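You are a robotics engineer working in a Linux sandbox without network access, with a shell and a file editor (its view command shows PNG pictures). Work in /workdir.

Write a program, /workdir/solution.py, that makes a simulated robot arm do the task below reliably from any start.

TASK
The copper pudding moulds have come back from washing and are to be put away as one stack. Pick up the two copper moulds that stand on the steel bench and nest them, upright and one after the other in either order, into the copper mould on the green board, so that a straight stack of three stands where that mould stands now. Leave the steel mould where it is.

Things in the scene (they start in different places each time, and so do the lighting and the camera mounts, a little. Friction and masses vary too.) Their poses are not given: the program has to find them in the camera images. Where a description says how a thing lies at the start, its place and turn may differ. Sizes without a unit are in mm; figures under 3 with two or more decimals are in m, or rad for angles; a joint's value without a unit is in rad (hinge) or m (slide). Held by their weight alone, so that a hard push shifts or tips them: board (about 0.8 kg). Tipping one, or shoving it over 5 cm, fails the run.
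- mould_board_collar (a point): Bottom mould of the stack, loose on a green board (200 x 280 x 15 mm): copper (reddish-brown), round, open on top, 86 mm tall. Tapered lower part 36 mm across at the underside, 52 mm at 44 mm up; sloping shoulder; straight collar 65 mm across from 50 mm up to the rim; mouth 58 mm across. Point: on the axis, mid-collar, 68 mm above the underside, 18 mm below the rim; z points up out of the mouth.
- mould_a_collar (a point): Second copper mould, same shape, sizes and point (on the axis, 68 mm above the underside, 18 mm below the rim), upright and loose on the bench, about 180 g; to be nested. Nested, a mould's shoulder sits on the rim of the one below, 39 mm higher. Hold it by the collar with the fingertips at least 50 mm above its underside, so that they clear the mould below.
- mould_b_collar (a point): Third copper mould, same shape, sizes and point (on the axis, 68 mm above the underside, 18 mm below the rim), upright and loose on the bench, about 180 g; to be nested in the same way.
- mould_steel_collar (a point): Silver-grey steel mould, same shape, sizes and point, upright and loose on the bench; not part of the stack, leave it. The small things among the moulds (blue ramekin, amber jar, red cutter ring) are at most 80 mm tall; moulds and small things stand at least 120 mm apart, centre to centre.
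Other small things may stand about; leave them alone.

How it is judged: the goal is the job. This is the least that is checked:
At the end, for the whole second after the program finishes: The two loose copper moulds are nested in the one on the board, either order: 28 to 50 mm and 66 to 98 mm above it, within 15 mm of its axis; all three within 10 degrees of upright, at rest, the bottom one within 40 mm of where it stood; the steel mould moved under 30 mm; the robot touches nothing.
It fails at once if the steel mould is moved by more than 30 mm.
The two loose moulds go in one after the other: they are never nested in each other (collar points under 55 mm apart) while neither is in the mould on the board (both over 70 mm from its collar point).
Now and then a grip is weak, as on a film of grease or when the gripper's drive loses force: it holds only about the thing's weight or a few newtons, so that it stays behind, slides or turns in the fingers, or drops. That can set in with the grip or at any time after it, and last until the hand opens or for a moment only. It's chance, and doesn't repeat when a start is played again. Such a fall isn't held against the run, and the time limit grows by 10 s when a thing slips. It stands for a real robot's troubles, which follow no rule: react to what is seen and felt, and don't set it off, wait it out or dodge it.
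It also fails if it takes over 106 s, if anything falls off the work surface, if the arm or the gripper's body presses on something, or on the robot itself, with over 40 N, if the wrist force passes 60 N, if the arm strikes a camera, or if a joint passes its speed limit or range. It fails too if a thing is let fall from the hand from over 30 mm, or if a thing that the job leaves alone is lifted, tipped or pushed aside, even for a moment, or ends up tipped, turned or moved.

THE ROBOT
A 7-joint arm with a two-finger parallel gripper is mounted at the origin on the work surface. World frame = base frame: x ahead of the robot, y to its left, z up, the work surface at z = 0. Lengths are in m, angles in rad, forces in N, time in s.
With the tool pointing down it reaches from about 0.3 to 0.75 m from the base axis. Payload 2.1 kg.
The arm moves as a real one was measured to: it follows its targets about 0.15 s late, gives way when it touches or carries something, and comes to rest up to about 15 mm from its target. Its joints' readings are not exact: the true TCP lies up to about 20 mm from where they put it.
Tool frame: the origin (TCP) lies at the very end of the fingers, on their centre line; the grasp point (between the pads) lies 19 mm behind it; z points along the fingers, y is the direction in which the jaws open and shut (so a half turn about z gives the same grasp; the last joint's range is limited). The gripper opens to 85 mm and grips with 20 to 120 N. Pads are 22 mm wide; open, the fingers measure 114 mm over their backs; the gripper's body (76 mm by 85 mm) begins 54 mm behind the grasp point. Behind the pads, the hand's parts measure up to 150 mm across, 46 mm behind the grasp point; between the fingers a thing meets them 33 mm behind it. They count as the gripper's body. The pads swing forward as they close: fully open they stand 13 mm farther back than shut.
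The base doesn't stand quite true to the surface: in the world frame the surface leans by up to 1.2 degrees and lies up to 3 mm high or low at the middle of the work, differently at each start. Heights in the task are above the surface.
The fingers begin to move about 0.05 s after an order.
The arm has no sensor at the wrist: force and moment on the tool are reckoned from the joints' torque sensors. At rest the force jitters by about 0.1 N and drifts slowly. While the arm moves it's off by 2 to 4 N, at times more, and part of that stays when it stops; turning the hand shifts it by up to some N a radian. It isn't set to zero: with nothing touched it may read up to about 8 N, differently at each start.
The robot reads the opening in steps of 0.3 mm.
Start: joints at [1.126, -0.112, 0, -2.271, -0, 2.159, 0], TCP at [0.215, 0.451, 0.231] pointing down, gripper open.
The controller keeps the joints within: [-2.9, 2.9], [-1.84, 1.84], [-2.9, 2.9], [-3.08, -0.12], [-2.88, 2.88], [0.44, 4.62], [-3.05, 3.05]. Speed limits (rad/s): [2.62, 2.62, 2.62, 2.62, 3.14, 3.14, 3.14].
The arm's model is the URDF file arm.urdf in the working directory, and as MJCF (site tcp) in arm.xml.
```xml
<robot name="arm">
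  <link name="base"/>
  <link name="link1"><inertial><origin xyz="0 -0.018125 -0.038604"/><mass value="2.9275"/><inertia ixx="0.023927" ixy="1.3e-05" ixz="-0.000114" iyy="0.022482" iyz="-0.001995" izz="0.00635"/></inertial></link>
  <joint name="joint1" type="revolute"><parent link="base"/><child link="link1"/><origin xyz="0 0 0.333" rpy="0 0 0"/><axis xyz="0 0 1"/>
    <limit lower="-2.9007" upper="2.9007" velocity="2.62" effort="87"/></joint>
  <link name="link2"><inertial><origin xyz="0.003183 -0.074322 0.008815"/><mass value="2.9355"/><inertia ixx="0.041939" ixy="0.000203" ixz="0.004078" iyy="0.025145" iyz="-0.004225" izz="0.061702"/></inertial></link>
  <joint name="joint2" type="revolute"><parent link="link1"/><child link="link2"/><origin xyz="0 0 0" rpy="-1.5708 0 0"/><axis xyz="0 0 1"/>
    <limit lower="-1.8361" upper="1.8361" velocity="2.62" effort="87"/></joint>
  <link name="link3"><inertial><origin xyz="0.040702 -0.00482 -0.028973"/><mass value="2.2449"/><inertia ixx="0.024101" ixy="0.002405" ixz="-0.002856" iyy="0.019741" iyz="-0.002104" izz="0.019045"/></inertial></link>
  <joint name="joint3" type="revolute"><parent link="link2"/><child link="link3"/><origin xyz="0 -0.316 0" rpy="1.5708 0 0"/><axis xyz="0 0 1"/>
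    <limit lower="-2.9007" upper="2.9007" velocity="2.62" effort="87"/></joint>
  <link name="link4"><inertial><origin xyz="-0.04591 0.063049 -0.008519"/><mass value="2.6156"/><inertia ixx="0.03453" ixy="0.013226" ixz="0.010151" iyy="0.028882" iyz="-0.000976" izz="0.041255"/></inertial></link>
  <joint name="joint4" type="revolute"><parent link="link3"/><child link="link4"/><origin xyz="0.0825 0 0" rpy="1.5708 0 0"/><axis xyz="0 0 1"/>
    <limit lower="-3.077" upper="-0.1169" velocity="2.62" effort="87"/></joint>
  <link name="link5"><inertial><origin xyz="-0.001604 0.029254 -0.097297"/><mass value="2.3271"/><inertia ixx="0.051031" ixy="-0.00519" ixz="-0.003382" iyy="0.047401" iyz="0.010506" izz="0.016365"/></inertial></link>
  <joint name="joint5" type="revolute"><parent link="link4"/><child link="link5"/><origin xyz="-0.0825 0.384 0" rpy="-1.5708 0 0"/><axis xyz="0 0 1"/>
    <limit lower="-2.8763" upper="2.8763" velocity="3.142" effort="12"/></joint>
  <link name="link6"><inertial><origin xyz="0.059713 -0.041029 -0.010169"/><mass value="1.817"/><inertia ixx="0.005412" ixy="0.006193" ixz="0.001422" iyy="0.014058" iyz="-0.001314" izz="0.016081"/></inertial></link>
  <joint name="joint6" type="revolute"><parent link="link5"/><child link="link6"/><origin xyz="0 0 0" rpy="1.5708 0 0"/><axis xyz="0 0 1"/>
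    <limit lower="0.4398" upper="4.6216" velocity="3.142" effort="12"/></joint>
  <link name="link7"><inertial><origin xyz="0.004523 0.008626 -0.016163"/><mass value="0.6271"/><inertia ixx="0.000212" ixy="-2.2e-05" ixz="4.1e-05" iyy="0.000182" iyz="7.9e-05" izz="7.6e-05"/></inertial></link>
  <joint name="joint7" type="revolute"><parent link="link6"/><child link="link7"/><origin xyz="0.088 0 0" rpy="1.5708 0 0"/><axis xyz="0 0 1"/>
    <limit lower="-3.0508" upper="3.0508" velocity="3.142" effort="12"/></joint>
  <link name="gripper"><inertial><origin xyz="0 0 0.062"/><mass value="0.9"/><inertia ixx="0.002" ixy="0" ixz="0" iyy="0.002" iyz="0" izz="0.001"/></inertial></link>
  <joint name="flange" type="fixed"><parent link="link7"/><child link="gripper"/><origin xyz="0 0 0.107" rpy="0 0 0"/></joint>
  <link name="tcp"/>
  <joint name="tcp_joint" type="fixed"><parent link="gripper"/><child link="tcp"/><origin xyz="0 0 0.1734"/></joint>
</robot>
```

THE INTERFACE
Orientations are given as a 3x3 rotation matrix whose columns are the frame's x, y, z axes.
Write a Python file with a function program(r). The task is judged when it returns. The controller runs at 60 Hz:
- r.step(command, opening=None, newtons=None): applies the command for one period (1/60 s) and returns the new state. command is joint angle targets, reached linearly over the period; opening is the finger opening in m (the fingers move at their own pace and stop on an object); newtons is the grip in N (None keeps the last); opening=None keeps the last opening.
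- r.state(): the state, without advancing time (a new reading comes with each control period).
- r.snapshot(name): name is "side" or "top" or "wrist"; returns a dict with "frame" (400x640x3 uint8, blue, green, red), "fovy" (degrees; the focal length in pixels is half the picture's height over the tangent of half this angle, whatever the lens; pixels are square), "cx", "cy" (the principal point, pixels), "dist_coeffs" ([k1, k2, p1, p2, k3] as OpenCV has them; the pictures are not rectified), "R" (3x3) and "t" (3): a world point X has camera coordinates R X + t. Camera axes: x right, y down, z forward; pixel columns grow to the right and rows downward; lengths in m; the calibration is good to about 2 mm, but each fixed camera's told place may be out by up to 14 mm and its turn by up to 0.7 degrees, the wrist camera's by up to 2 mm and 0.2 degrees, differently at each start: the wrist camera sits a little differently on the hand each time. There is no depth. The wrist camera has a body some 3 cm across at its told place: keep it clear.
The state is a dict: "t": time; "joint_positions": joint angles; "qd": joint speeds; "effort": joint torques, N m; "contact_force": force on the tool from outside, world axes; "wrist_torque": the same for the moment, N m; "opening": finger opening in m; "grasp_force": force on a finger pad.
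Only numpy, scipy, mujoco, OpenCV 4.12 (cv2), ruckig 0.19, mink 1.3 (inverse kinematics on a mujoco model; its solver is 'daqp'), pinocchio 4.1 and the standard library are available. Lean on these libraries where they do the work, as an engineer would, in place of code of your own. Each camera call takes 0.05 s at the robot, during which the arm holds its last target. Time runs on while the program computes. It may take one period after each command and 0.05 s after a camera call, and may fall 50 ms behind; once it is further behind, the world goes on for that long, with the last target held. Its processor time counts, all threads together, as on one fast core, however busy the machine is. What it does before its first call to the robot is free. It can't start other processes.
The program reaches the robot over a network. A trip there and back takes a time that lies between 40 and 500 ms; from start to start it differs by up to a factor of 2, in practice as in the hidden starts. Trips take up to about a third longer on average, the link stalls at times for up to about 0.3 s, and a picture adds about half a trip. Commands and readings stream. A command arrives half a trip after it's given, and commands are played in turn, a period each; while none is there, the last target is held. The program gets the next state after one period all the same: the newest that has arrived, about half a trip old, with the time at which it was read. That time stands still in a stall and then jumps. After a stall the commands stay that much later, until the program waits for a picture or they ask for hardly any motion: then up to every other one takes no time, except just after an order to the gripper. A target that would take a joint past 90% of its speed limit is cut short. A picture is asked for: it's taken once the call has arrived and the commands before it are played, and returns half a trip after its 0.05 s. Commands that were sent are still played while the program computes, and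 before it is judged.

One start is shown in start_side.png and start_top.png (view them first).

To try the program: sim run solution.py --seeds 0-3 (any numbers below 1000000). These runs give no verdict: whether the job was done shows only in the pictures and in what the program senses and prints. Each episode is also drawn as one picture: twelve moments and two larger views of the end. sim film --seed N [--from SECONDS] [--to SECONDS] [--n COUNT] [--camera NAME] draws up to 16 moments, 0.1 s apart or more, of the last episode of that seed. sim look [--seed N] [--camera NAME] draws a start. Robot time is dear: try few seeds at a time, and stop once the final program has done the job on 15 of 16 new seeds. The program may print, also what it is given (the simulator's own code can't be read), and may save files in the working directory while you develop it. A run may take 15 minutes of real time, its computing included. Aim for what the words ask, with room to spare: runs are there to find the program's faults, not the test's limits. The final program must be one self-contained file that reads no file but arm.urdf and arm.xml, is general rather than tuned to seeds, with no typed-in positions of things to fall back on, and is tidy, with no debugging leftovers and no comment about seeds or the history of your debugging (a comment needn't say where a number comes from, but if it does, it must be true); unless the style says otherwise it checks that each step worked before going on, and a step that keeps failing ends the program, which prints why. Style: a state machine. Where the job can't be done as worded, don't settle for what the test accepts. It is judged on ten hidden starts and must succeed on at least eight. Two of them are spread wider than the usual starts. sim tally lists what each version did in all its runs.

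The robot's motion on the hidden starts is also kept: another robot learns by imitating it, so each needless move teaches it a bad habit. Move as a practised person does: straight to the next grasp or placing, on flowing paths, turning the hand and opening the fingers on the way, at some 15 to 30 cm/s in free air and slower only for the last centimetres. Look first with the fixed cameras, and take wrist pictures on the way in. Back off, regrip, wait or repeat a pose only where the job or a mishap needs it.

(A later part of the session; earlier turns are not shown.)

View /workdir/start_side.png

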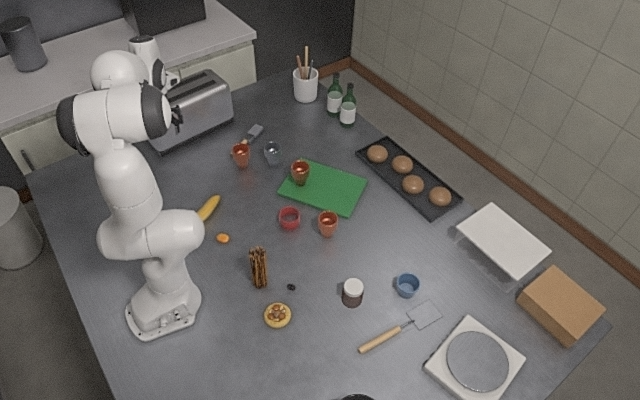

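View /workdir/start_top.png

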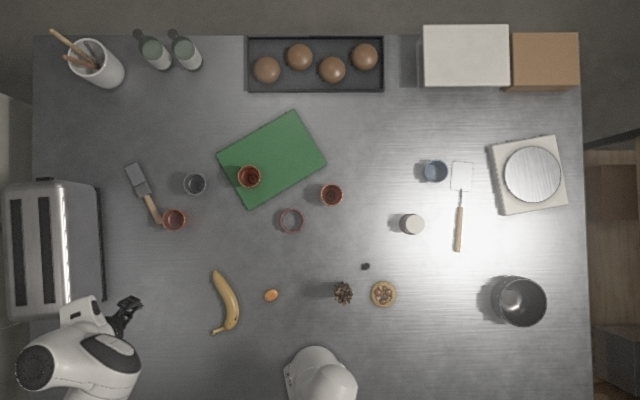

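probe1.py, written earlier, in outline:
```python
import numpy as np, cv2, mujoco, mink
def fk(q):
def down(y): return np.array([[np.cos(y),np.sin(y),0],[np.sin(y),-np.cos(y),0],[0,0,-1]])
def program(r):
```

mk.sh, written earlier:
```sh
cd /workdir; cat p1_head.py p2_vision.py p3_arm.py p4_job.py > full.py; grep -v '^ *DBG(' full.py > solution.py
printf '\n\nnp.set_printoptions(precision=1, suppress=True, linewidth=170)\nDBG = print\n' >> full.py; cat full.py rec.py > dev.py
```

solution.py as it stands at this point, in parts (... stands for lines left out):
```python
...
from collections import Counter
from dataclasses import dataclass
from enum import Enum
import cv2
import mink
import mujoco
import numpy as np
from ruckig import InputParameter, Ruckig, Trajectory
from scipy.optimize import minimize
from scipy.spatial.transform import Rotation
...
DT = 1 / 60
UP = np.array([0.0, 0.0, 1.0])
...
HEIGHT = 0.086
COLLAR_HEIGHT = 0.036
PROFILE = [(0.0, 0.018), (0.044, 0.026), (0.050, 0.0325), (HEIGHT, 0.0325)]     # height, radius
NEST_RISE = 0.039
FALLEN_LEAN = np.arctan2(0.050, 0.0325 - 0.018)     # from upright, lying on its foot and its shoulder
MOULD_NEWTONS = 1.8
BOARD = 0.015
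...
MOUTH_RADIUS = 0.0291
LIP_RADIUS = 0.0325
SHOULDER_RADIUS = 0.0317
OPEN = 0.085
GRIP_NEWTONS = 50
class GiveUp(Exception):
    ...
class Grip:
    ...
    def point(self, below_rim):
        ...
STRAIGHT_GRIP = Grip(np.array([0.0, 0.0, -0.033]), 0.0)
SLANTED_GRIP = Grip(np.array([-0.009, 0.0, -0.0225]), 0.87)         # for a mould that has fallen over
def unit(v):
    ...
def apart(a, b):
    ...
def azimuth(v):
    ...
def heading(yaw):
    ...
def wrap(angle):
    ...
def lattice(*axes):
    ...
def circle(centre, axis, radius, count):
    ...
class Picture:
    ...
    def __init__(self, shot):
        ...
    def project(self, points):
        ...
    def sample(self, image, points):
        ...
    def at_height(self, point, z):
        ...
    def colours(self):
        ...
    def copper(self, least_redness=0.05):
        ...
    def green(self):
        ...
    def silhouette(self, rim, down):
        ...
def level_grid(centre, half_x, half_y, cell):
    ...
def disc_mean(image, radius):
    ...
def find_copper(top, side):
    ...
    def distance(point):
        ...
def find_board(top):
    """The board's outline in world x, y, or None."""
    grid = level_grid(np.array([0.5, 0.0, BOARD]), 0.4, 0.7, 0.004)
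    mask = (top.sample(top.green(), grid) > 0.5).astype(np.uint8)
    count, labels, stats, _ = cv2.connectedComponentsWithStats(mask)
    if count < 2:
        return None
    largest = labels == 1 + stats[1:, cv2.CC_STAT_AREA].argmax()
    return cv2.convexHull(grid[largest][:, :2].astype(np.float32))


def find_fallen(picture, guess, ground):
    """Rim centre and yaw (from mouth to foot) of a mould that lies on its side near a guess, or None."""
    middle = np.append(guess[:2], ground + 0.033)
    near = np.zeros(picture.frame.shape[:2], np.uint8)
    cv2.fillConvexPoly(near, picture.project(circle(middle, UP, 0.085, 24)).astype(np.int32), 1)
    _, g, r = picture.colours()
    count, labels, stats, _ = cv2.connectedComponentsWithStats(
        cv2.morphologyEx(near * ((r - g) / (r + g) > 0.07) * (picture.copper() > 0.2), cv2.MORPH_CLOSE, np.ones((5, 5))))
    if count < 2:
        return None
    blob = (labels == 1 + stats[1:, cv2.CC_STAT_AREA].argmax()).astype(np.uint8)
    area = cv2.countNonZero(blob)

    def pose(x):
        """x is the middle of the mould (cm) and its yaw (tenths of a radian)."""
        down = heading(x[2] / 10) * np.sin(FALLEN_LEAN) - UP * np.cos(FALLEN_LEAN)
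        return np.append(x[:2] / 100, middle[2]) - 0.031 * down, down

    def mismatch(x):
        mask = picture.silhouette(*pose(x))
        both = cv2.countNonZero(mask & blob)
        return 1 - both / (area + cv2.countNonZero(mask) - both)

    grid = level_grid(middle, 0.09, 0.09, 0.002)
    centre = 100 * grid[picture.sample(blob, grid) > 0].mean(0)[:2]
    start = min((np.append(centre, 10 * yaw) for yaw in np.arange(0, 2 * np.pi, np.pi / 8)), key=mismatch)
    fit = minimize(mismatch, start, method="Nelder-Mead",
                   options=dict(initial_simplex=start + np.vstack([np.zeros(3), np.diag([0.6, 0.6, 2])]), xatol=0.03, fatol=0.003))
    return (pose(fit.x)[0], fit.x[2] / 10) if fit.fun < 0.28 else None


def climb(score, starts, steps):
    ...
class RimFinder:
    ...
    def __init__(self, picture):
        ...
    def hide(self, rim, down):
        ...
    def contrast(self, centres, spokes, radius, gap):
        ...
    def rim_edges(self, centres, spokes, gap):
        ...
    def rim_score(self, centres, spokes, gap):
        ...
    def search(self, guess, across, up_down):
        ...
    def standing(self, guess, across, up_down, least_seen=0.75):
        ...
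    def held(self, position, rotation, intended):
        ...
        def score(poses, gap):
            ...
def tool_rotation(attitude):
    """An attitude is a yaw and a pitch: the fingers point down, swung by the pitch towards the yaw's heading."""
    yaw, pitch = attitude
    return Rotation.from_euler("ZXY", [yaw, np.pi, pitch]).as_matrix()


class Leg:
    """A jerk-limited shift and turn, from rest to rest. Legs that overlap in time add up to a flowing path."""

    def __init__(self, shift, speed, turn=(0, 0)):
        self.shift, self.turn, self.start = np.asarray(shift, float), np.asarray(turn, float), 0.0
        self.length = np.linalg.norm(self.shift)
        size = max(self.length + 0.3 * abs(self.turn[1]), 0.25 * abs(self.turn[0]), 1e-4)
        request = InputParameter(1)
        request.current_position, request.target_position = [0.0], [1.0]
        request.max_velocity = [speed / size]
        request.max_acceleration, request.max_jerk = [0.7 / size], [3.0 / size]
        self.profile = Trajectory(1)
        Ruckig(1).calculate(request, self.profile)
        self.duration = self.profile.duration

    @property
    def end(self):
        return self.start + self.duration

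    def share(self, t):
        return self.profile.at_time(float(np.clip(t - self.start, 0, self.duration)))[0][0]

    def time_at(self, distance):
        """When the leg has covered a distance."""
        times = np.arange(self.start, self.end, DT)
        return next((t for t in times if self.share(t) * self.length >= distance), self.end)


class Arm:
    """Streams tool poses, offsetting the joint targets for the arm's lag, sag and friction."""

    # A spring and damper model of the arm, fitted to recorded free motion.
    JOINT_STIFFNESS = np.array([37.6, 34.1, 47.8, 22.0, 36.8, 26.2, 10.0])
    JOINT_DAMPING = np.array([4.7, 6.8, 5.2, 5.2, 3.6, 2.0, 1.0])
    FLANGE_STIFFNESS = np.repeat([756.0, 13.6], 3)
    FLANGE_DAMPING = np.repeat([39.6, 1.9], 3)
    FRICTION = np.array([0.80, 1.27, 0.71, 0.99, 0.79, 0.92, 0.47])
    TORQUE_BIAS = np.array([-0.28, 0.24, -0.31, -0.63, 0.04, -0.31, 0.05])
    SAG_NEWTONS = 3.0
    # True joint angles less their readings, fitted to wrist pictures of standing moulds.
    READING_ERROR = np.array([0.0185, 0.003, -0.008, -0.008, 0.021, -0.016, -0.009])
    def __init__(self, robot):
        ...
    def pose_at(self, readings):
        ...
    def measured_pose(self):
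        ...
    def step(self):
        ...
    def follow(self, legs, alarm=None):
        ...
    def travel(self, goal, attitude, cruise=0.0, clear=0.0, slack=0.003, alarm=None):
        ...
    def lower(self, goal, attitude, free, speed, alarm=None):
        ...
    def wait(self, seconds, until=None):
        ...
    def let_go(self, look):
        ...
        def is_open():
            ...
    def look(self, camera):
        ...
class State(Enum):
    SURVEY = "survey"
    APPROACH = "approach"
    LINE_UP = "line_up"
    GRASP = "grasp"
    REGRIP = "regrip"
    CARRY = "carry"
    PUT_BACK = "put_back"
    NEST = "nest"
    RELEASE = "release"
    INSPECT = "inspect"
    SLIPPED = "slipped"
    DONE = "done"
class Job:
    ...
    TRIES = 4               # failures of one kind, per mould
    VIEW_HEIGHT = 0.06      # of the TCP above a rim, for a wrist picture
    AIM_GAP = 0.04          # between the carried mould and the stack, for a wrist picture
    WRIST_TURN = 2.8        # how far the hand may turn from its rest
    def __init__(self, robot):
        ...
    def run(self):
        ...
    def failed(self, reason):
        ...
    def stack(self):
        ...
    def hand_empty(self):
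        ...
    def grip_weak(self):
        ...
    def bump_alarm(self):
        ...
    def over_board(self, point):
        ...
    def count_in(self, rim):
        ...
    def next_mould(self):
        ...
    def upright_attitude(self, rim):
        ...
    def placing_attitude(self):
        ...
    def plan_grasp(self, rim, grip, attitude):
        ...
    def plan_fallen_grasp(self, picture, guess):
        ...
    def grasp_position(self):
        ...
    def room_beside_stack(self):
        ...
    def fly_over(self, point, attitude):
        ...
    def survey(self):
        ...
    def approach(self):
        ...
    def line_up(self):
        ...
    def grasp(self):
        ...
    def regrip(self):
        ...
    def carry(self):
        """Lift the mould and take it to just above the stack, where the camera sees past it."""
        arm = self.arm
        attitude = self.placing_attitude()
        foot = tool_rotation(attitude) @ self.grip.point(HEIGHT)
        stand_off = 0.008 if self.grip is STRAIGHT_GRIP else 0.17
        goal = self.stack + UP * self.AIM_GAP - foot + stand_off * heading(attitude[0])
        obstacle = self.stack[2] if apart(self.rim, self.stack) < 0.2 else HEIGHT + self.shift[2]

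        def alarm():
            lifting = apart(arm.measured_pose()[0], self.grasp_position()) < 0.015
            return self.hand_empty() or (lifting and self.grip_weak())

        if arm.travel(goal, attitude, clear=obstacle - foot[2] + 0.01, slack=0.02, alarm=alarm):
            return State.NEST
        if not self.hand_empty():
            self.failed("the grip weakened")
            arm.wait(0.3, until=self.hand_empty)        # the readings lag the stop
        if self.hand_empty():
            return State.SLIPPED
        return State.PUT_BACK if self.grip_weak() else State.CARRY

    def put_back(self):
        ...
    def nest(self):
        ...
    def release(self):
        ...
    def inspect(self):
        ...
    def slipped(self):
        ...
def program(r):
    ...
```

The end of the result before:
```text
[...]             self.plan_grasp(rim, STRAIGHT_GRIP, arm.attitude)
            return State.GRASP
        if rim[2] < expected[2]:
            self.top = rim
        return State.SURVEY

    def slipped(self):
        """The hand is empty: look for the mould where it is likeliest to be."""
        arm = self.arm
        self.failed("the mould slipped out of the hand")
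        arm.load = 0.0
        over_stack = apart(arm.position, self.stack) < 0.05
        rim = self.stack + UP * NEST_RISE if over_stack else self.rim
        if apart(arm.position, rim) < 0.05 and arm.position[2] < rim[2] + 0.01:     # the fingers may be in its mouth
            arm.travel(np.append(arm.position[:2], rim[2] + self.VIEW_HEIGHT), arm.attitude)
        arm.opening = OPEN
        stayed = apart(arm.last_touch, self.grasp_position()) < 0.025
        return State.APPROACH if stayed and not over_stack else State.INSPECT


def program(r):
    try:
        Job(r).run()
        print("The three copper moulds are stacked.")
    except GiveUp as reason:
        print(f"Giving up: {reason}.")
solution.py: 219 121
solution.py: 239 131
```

```bash
cd /workdir; python - <<'E'
def rep(a,b):
    global s
    assert s.count(a)==1,a
    s=s.replace(a,b)
s=open('p2_vision.py').read()
rep('''    count, labels, stats, _ = cv2.connectedComponentsWithStats(
        cv2.morphologyEx(near * ((r - g) / (r + g) > 0.07) * (picture.copper() > 0.2), cv2.MORPH_CLOSE, np.ones((5, 5))))
''','''    copper = near * ((r - g) / (r + g) > 0.07) * (picture.copper() > 0.2)
    copper = cv2.morphologyEx(copper, cv2.MORPH_CLOSE, np.ones((5, 5)))
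    count, labels, stats, _ = cv2.connectedComponentsWithStats(copper)
''')
rep('''    fit = minimize(mismatch, start, method="Nelder-Mead",
                   options=dict(initial_simplex=start + np.vstack([np.zeros(3), np.diag([0.6, 0.6, 2])]), xatol=0.03, fatol=0.003))
''','''    simplex = start + np.vstack([np.zeros(3), np.diag([0.6, 0.6, 2])])
    fit = minimize(mismatch, start, method="Nelder-Mead",
                   options=dict(initial_simplex=simplex, xatol=0.03, fatol=0.003))
''')
open('p2_vision.py','w').write(s)
s=open('p3_arm.py').read()
rep("fitted to wrist pictures of standing moulds","fitted to pictures of standing moulds")
open('p3_arm.py','w').write(s)
s=open('p4_job.py').read()
rep('''        stand_off = 0.008 if self.grip is STRAIGHT_GRIP else 0.17
''','''        stand_off = 0.008 if self.grip is STRAIGHT_GRIP else 0.17       # a slanted grip hides what is below it
''')
open('p4_job.py','w').write(s)
E
sh mk.sh; python - <<'E'
import mujoco,numpy as np,pickle
m=mujoco.MjModel.from_xml_path('arm.xml');d=mujoco.MjData(m);mujoco.mj_kinematics(m,d);mujoco.mj_comPos(m,d);mujoco.mj_crb(m,d);o=np.zeros(7);mujoco.mj_mulM(m,d,o,np.ones(7));print(o)
from probe1 import fk
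L=pickle.load(open('data/r_17427045.pkl','rb'));S=[s for _,_,s in L['steps']]+[s[3] for s in L['snaps']];S.sort(key=lambda s:s['t'])
t=np.array([s['t'] for s in S]);P=np.array([fk(s['joint_positions'])[0] for s in S]);g=np.arange(0,t[-1],.2);X=np.array([np.interp(g,t,c) for c in P.T]).T
print('cm/s',' '.join('%d'%v for v in np.linalg.norm(np.diff(X,axis=0),axis=1)/.2*100))
E
grep -c DBG solution.py; sim run solution.py --seeds 1000-1007
```

```text
[ 0.40313167  1.97167612  0.33151931 -0.49360168  0.1661767   0.1478038
  0.01823728]
cm/s 0 0 0 0 0 0 9 24 30 30 30 31 16 5 3 0 0 7 16 16 5 3 1 0 0 0 9 23 27 30 30 25 8 3 1 0 0 7 11 11 8 3 0 1 0 0 0 11 16 20 30 30 30 30 30 29 18 5 5 3 0 0 8 16 12 2 3 0 0 0 1 13 26 33 35 30 30 30 30 30 24 5 4 1 0 0 8 12 12 8 3 0 2 0 1 12 20 8 3
0
seed 1000: ran (20.84 s, 0.31 s of it while the program computed)
  peaks (forces smoothed over 0.04 s; joint_speed as a share of its limit): {'wrist_N': 11.34, 'joint_speed': 0.4}
  printed:
    The three copper moulds are stacked.
seed 1001: ran (19.91 s, 0.47 s of it while the program computed)
  peaks (forces smoothed over 0.04 s; joint_speed as a share of its limit): {'wrist_N': 9.12, 'joint_speed': 0.35}
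  printed:
    The three copper moulds are stacked.
seed 1002: ran (21.48 s, 0.41 s of it while the program computed)
  peaks (forces smoothed over 0.04 s; joint_speed as a share of its limit): {'wrist_N': 9.79, 'joint_speed': 0.23}
  printed:
    The three copper moulds are stacked.
seed 1003: ran (20.17 s, 0.34 s of it while the program computed)
  peaks (forces smoothed over 0.04 s; joint_speed as a share of its limit): {'wrist_N': 10.22, 'joint_speed': 0.25}
  printed:
    The three copper moulds are stacked.
seed 1004: ran (21.37 s, 0.43 s of it while the program computed)
  peaks (forces smoothed over 0.04 s; joint_speed as a share of its limit): {'wrist_N': 9.78, 'joint_speed': 0.3}
  printed:
    The three copper moulds are stacked.
seed 1005: ran (23.01 s, 0.37 s of it while the program computed)
  peaks (forces smoothed over 0.04 s; joint_speed as a share of its limit): {'wrist_N': 7.9, 'joint_speed': 0.35}
  printed:
    The three copper moulds are stacked.
seed 1006: ran (25.06 s, 0.38 s of it while the program computed)
  peaks (forces smoothed over 0.04 s; joint_speed as a share of its limit): {'wrist_N': 11.3, 'joint_speed': 0.39}
  printed:
    15.0 s: the grip weakened
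    The three copper moulds are stacked.
seed 1007: ran (21.02 s, 0.27 s of it while the program computed)
  peaks (forces smoothed over 0.04 s; joint_speed as a share of its limit): {'wrist_N': 9.75, 'joint_speed': 0.24}
  printed:
    The three copper moulds are stacked.
seed 1000 drawn, picture: /workdir/pics/film_67_1000.png
seed 1001 drawn, picture: /workdir/pics/film_67_1001.png
seed 1002 drawn, picture: /workdir/pics/film_67_1002.png
seed 1003 drawn, picture: /workdir/pics/film_67_1003.png
seed 1004 drawn, picture: /workdir/pics/film_67_1004.png
seed 1005 drawn, picture: /workdir/pics/film_67_1005.png
seed 1006 drawn, picture: /workdir/pics/film_67_1006.png
seed 1007 drawn, picture: /workdir/pics/film_67_1007.png
8 run
```

```bash
cd /workdir; sim run solution.py --seeds 1008-1015 | grep -v drawn; python - <<'E'
import cv2,glob,numpy as np
for name,rng in (('E1',range(1000,1008)),('E2',range(1008,1016))):
    T=[]
    for s in rng:
        im=cv2.imread(glob.glob('pics/film_*_%d.png'%s)[0])
        z=lambda a:cv2.resize(a[40:180,80:230],(321,300),interpolation=cv2.INTER_CUBIC)
        T.append(np.hstack([z(im[:225,:300]),z(im[450:675,900:]),cv2.resize(im[675:,100:500],(267,300))]))
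    cv2.imwrite('pics/%s.png'%name,np.vstack([np.hstack(T[i:i+2]) for i in range(0,8,2)]))
E
```

View /workdir/pics/E1.png

View /workdir/pics/E2.png

```text
seed 1008: ran (21.21 s, 0.18 s of it while the program computed)
  peaks (forces smoothed over 0.04 s; joint_speed as a share of its limit): {'wrist_N': 8.99, 'joint_speed': 0.24}
  printed:
    The three copper moulds are stacked.
seed 1009: ran (20.56 s, 0.26 s of it while the program computed)
  peaks (forces smoothed over 0.04 s; joint_speed as a share of its limit): {'wrist_N': 10.54, 'joint_speed': 0.43}
  printed:
    The three copper moulds are stacked.
seed 1010: ran (21.31 s, 0.19 s of it while the program computed)
  peaks (forces smoothed over 0.04 s; joint_speed as a share of its limit): {'wrist_N': 9.42, 'joint_speed': 0.24}
  printed:
    The three copper moulds are stacked.
seed 1011: ran (23.14 s, 0.38 s of it while the program computed)
  peaks (forces smoothed over 0.04 s; joint_speed as a share of its limit): {'wrist_N': 9.69, 'joint_speed': 0.33}
  printed:
    The three copper moulds are stacked.
seed 1012: ran (22.02 s, 0.6 s of it while the program computed)
  peaks (forces smoothed over 0.04 s; joint_speed as a share of its limit): {'wrist_N': 8.91, 'joint_speed': 0.38}
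  printed:
    The three copper moulds are stacked.
seed 1013: ran (21.51 s, 0.53 s of it while the program computed)
  peaks (forces smoothed over 0.04 s; joint_speed as a share of its limit): {'wrist_N': 9.6, 'joint_speed': 0.28}
  printed:
    The three copper moulds are stacked.
seed 1014: ran (20.74 s, 0.42 s of it while the program computed)
  peaks (forces smoothed over 0.04 s; joint_speed as a share of its limit): {'wrist_N': 9.95, 'joint_speed': 0.3}
  printed:
    The three copper moulds are stacked.
seed 1015: ran (20.23 s, 0.59 s of it while the program computed)
  peaks (forces smoothed over 0.04 s; joint_speed as a share of its limit): {'wrist_N': 10.96, 'joint_speed': 0.29}
  printed:
    The three copper moulds are stacked.
8 run
```

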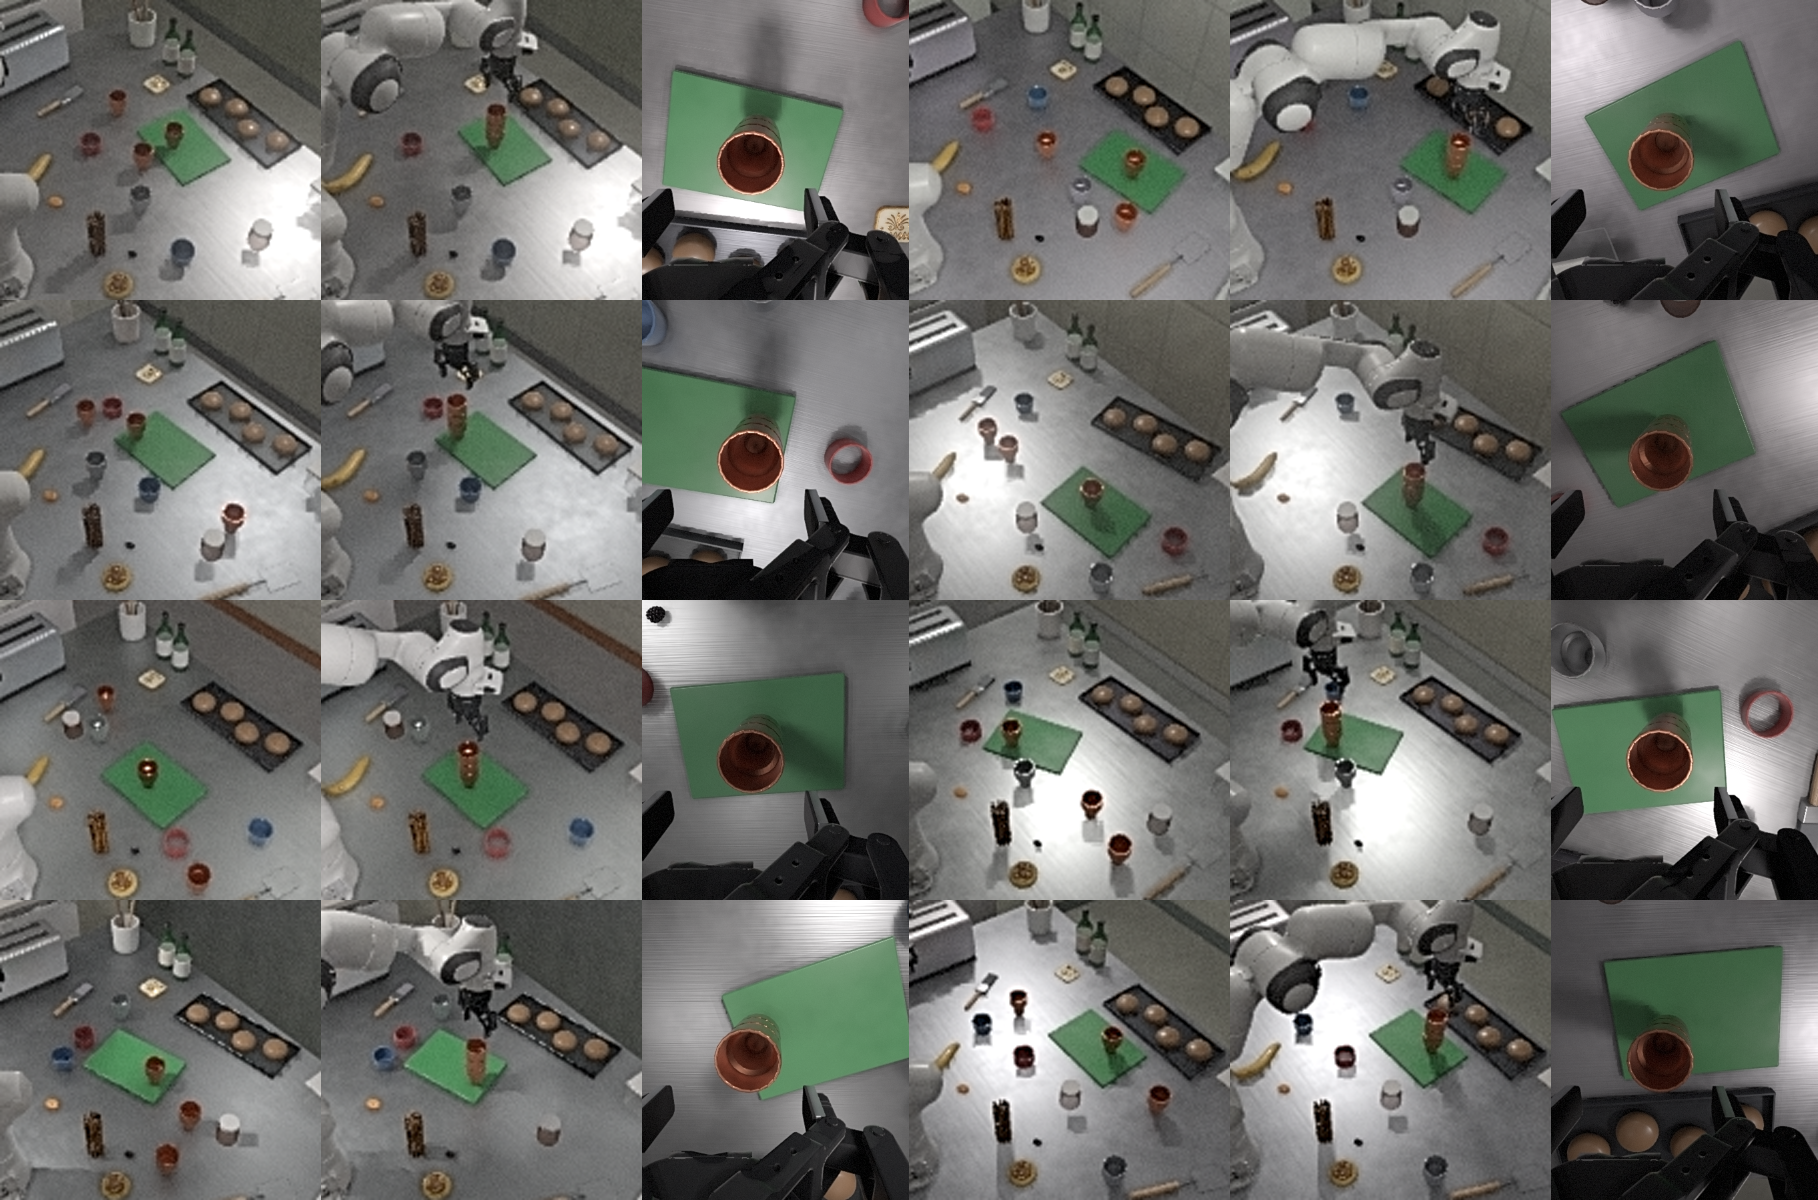

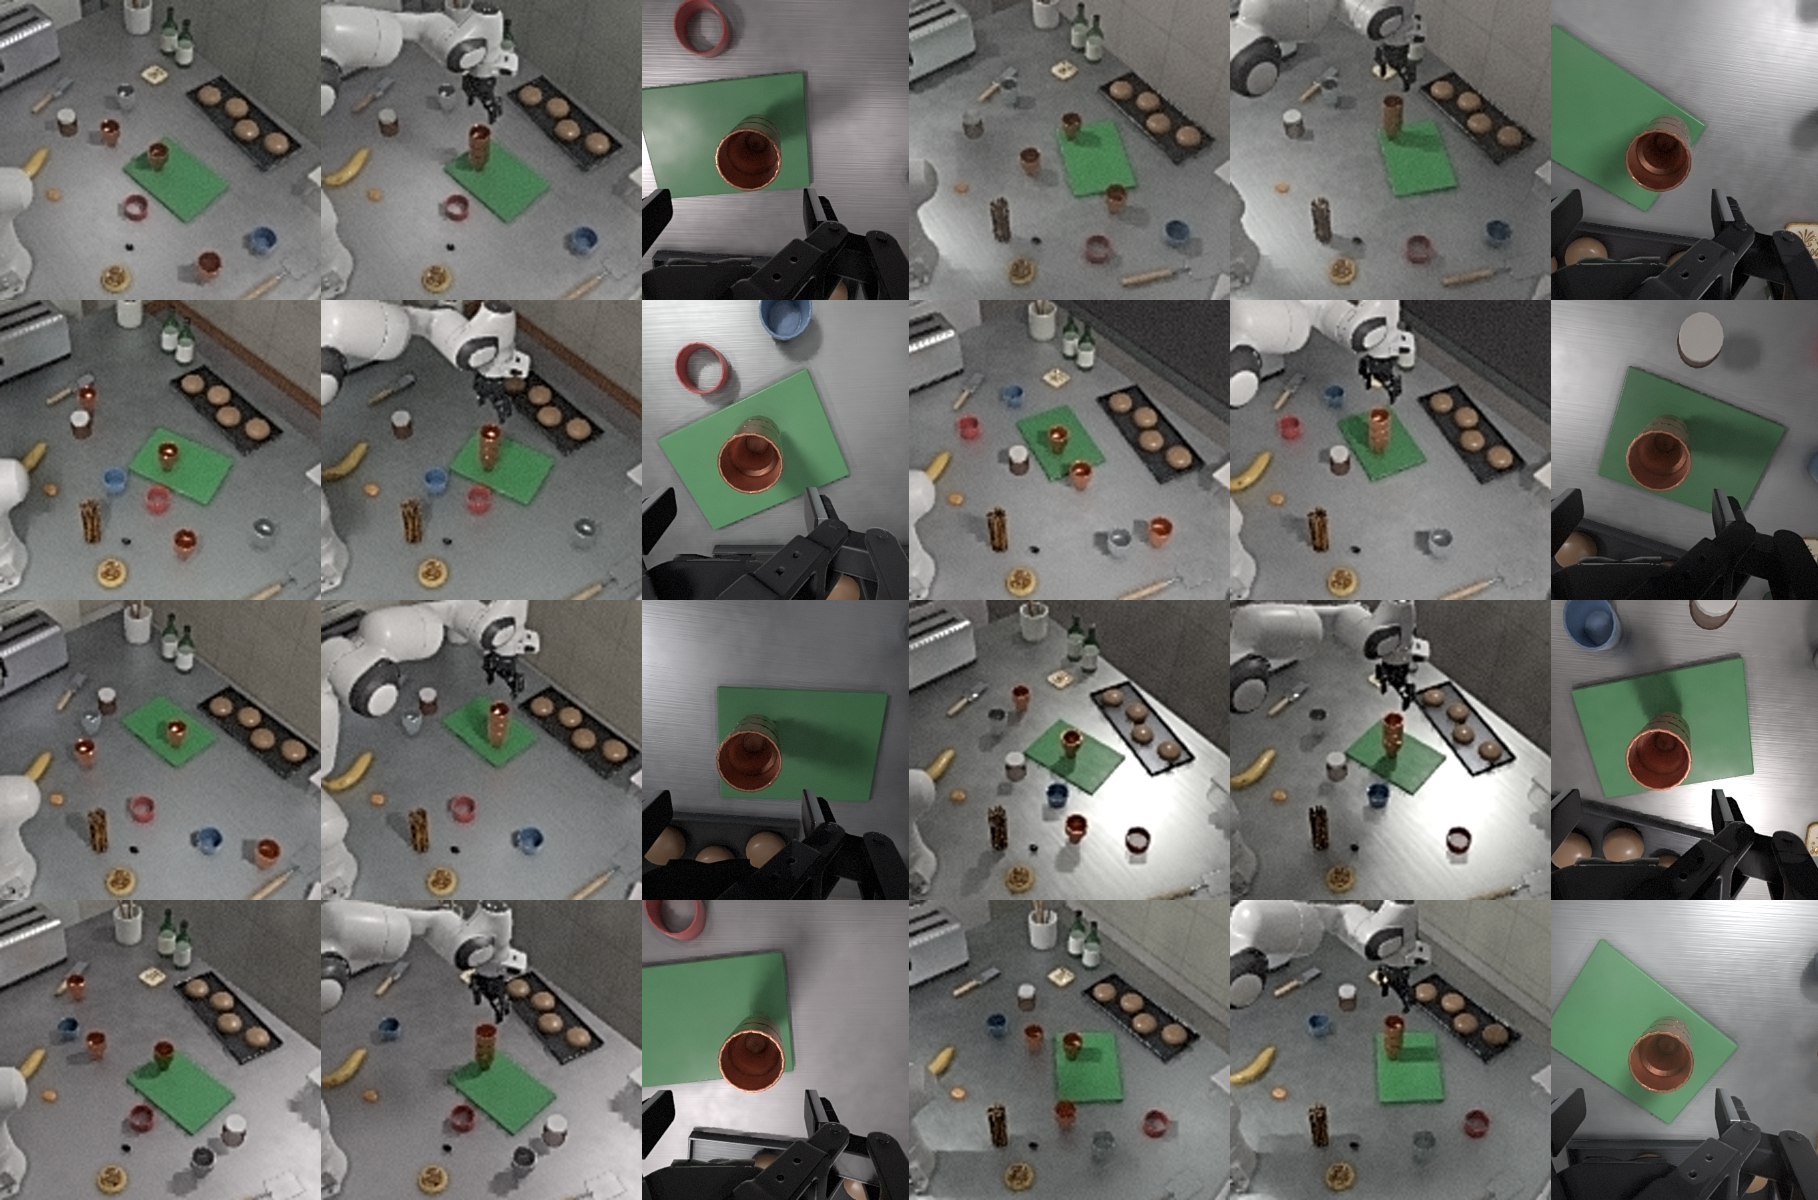

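```bash
cd /workdir; python - <<'E'
import pickle,numpy as np,solution as S
c=pickle.load(open('old/r_15935791.pkl','rb'))['snaps'][6][2]
print(S.find_fallen(S.Picture(c),np.array([.519,.014,.075]),.005))
E
sim tally solution.py | tail -22; mkdir -p dev; for f in *; do case $f in solution.py|arm.*|start_*|pics|dev) ;; *) mv $f dev/;; esac; done; ls; grep -niE 'seed|debug|DBG' solution.py
```

```text
(array([0.50546146, 0.01492649, 0.04663426]), np.float64(5.433214345677624))
versions 1-6: 32 runs
version 7, devd.py: 4 runs, on seeds 9-12; peak wrist force 57 N, highest fall 96 mm, largest shift of a thing to be left alone 132 mm
version 8, devd.py: 4 runs, on seeds 10,12-14; peak wrist force 32 N, highest fall 119 mm, largest shift of a thing to be left alone 253 mm
version 9, m_15.py: 1 runs, on seeds 15; peak wrist force 10 N, highest fall 0 mm, largest shift of a thing to be left alone 0 mm
version 10, m_16.py: 1 runs, on seeds 16; peak wrist force 9 N, highest fall 0 mm, largest shift of a thing to be left alone 0 mm
version 11, m_17.py: 1 runs, on seeds 17; peak wrist force 22 N, highest fall 50 mm, largest shift of a thing to be left alone 20 mm
version 12, m_14.py: 1 runs, on seeds 14; peak wrist force 10 N, highest fall 54 mm, largest shift of a thing to be left alone 10 mm
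version 13, probe0.py: 8 runs, on seeds 217,219-222,224,227,245; peak wrist force 0 N, highest fall 0 mm, largest shift of a thing to be left alone 0 mm
version 14, dev.py: 4 runs, on seeds 217,219,222,245; peak wrist force 11 N, highest fall 0 mm, largest shift of a thing to be left alone 0 mm
version 15, m.py: 1 runs, on seeds 18; peak wrist force 8 N, highest fall 40 mm, largest shift of a thing to be left alone 166 mm
version 16, m.py: 1 runs, on seeds 17; peak wrist force 22 N, highest fall 64 mm, largest shift of a thing to be left alone 18 mm
version 17, m.py: 1 runs, on seeds 18; peak wrist force 10 N, highest fall 0 mm, largest shift of a thing to be left alone 0 mm
version 18, solution.py as it stands: 16 runs, on seeds 1000-1015; peak wrist force 11 N, highest fall 0 mm, largest shift of a thing to be left alone 1 mm
arm.urdf
arm.xml
dev
pics
solution.py
start_side.png
start_top.png
```

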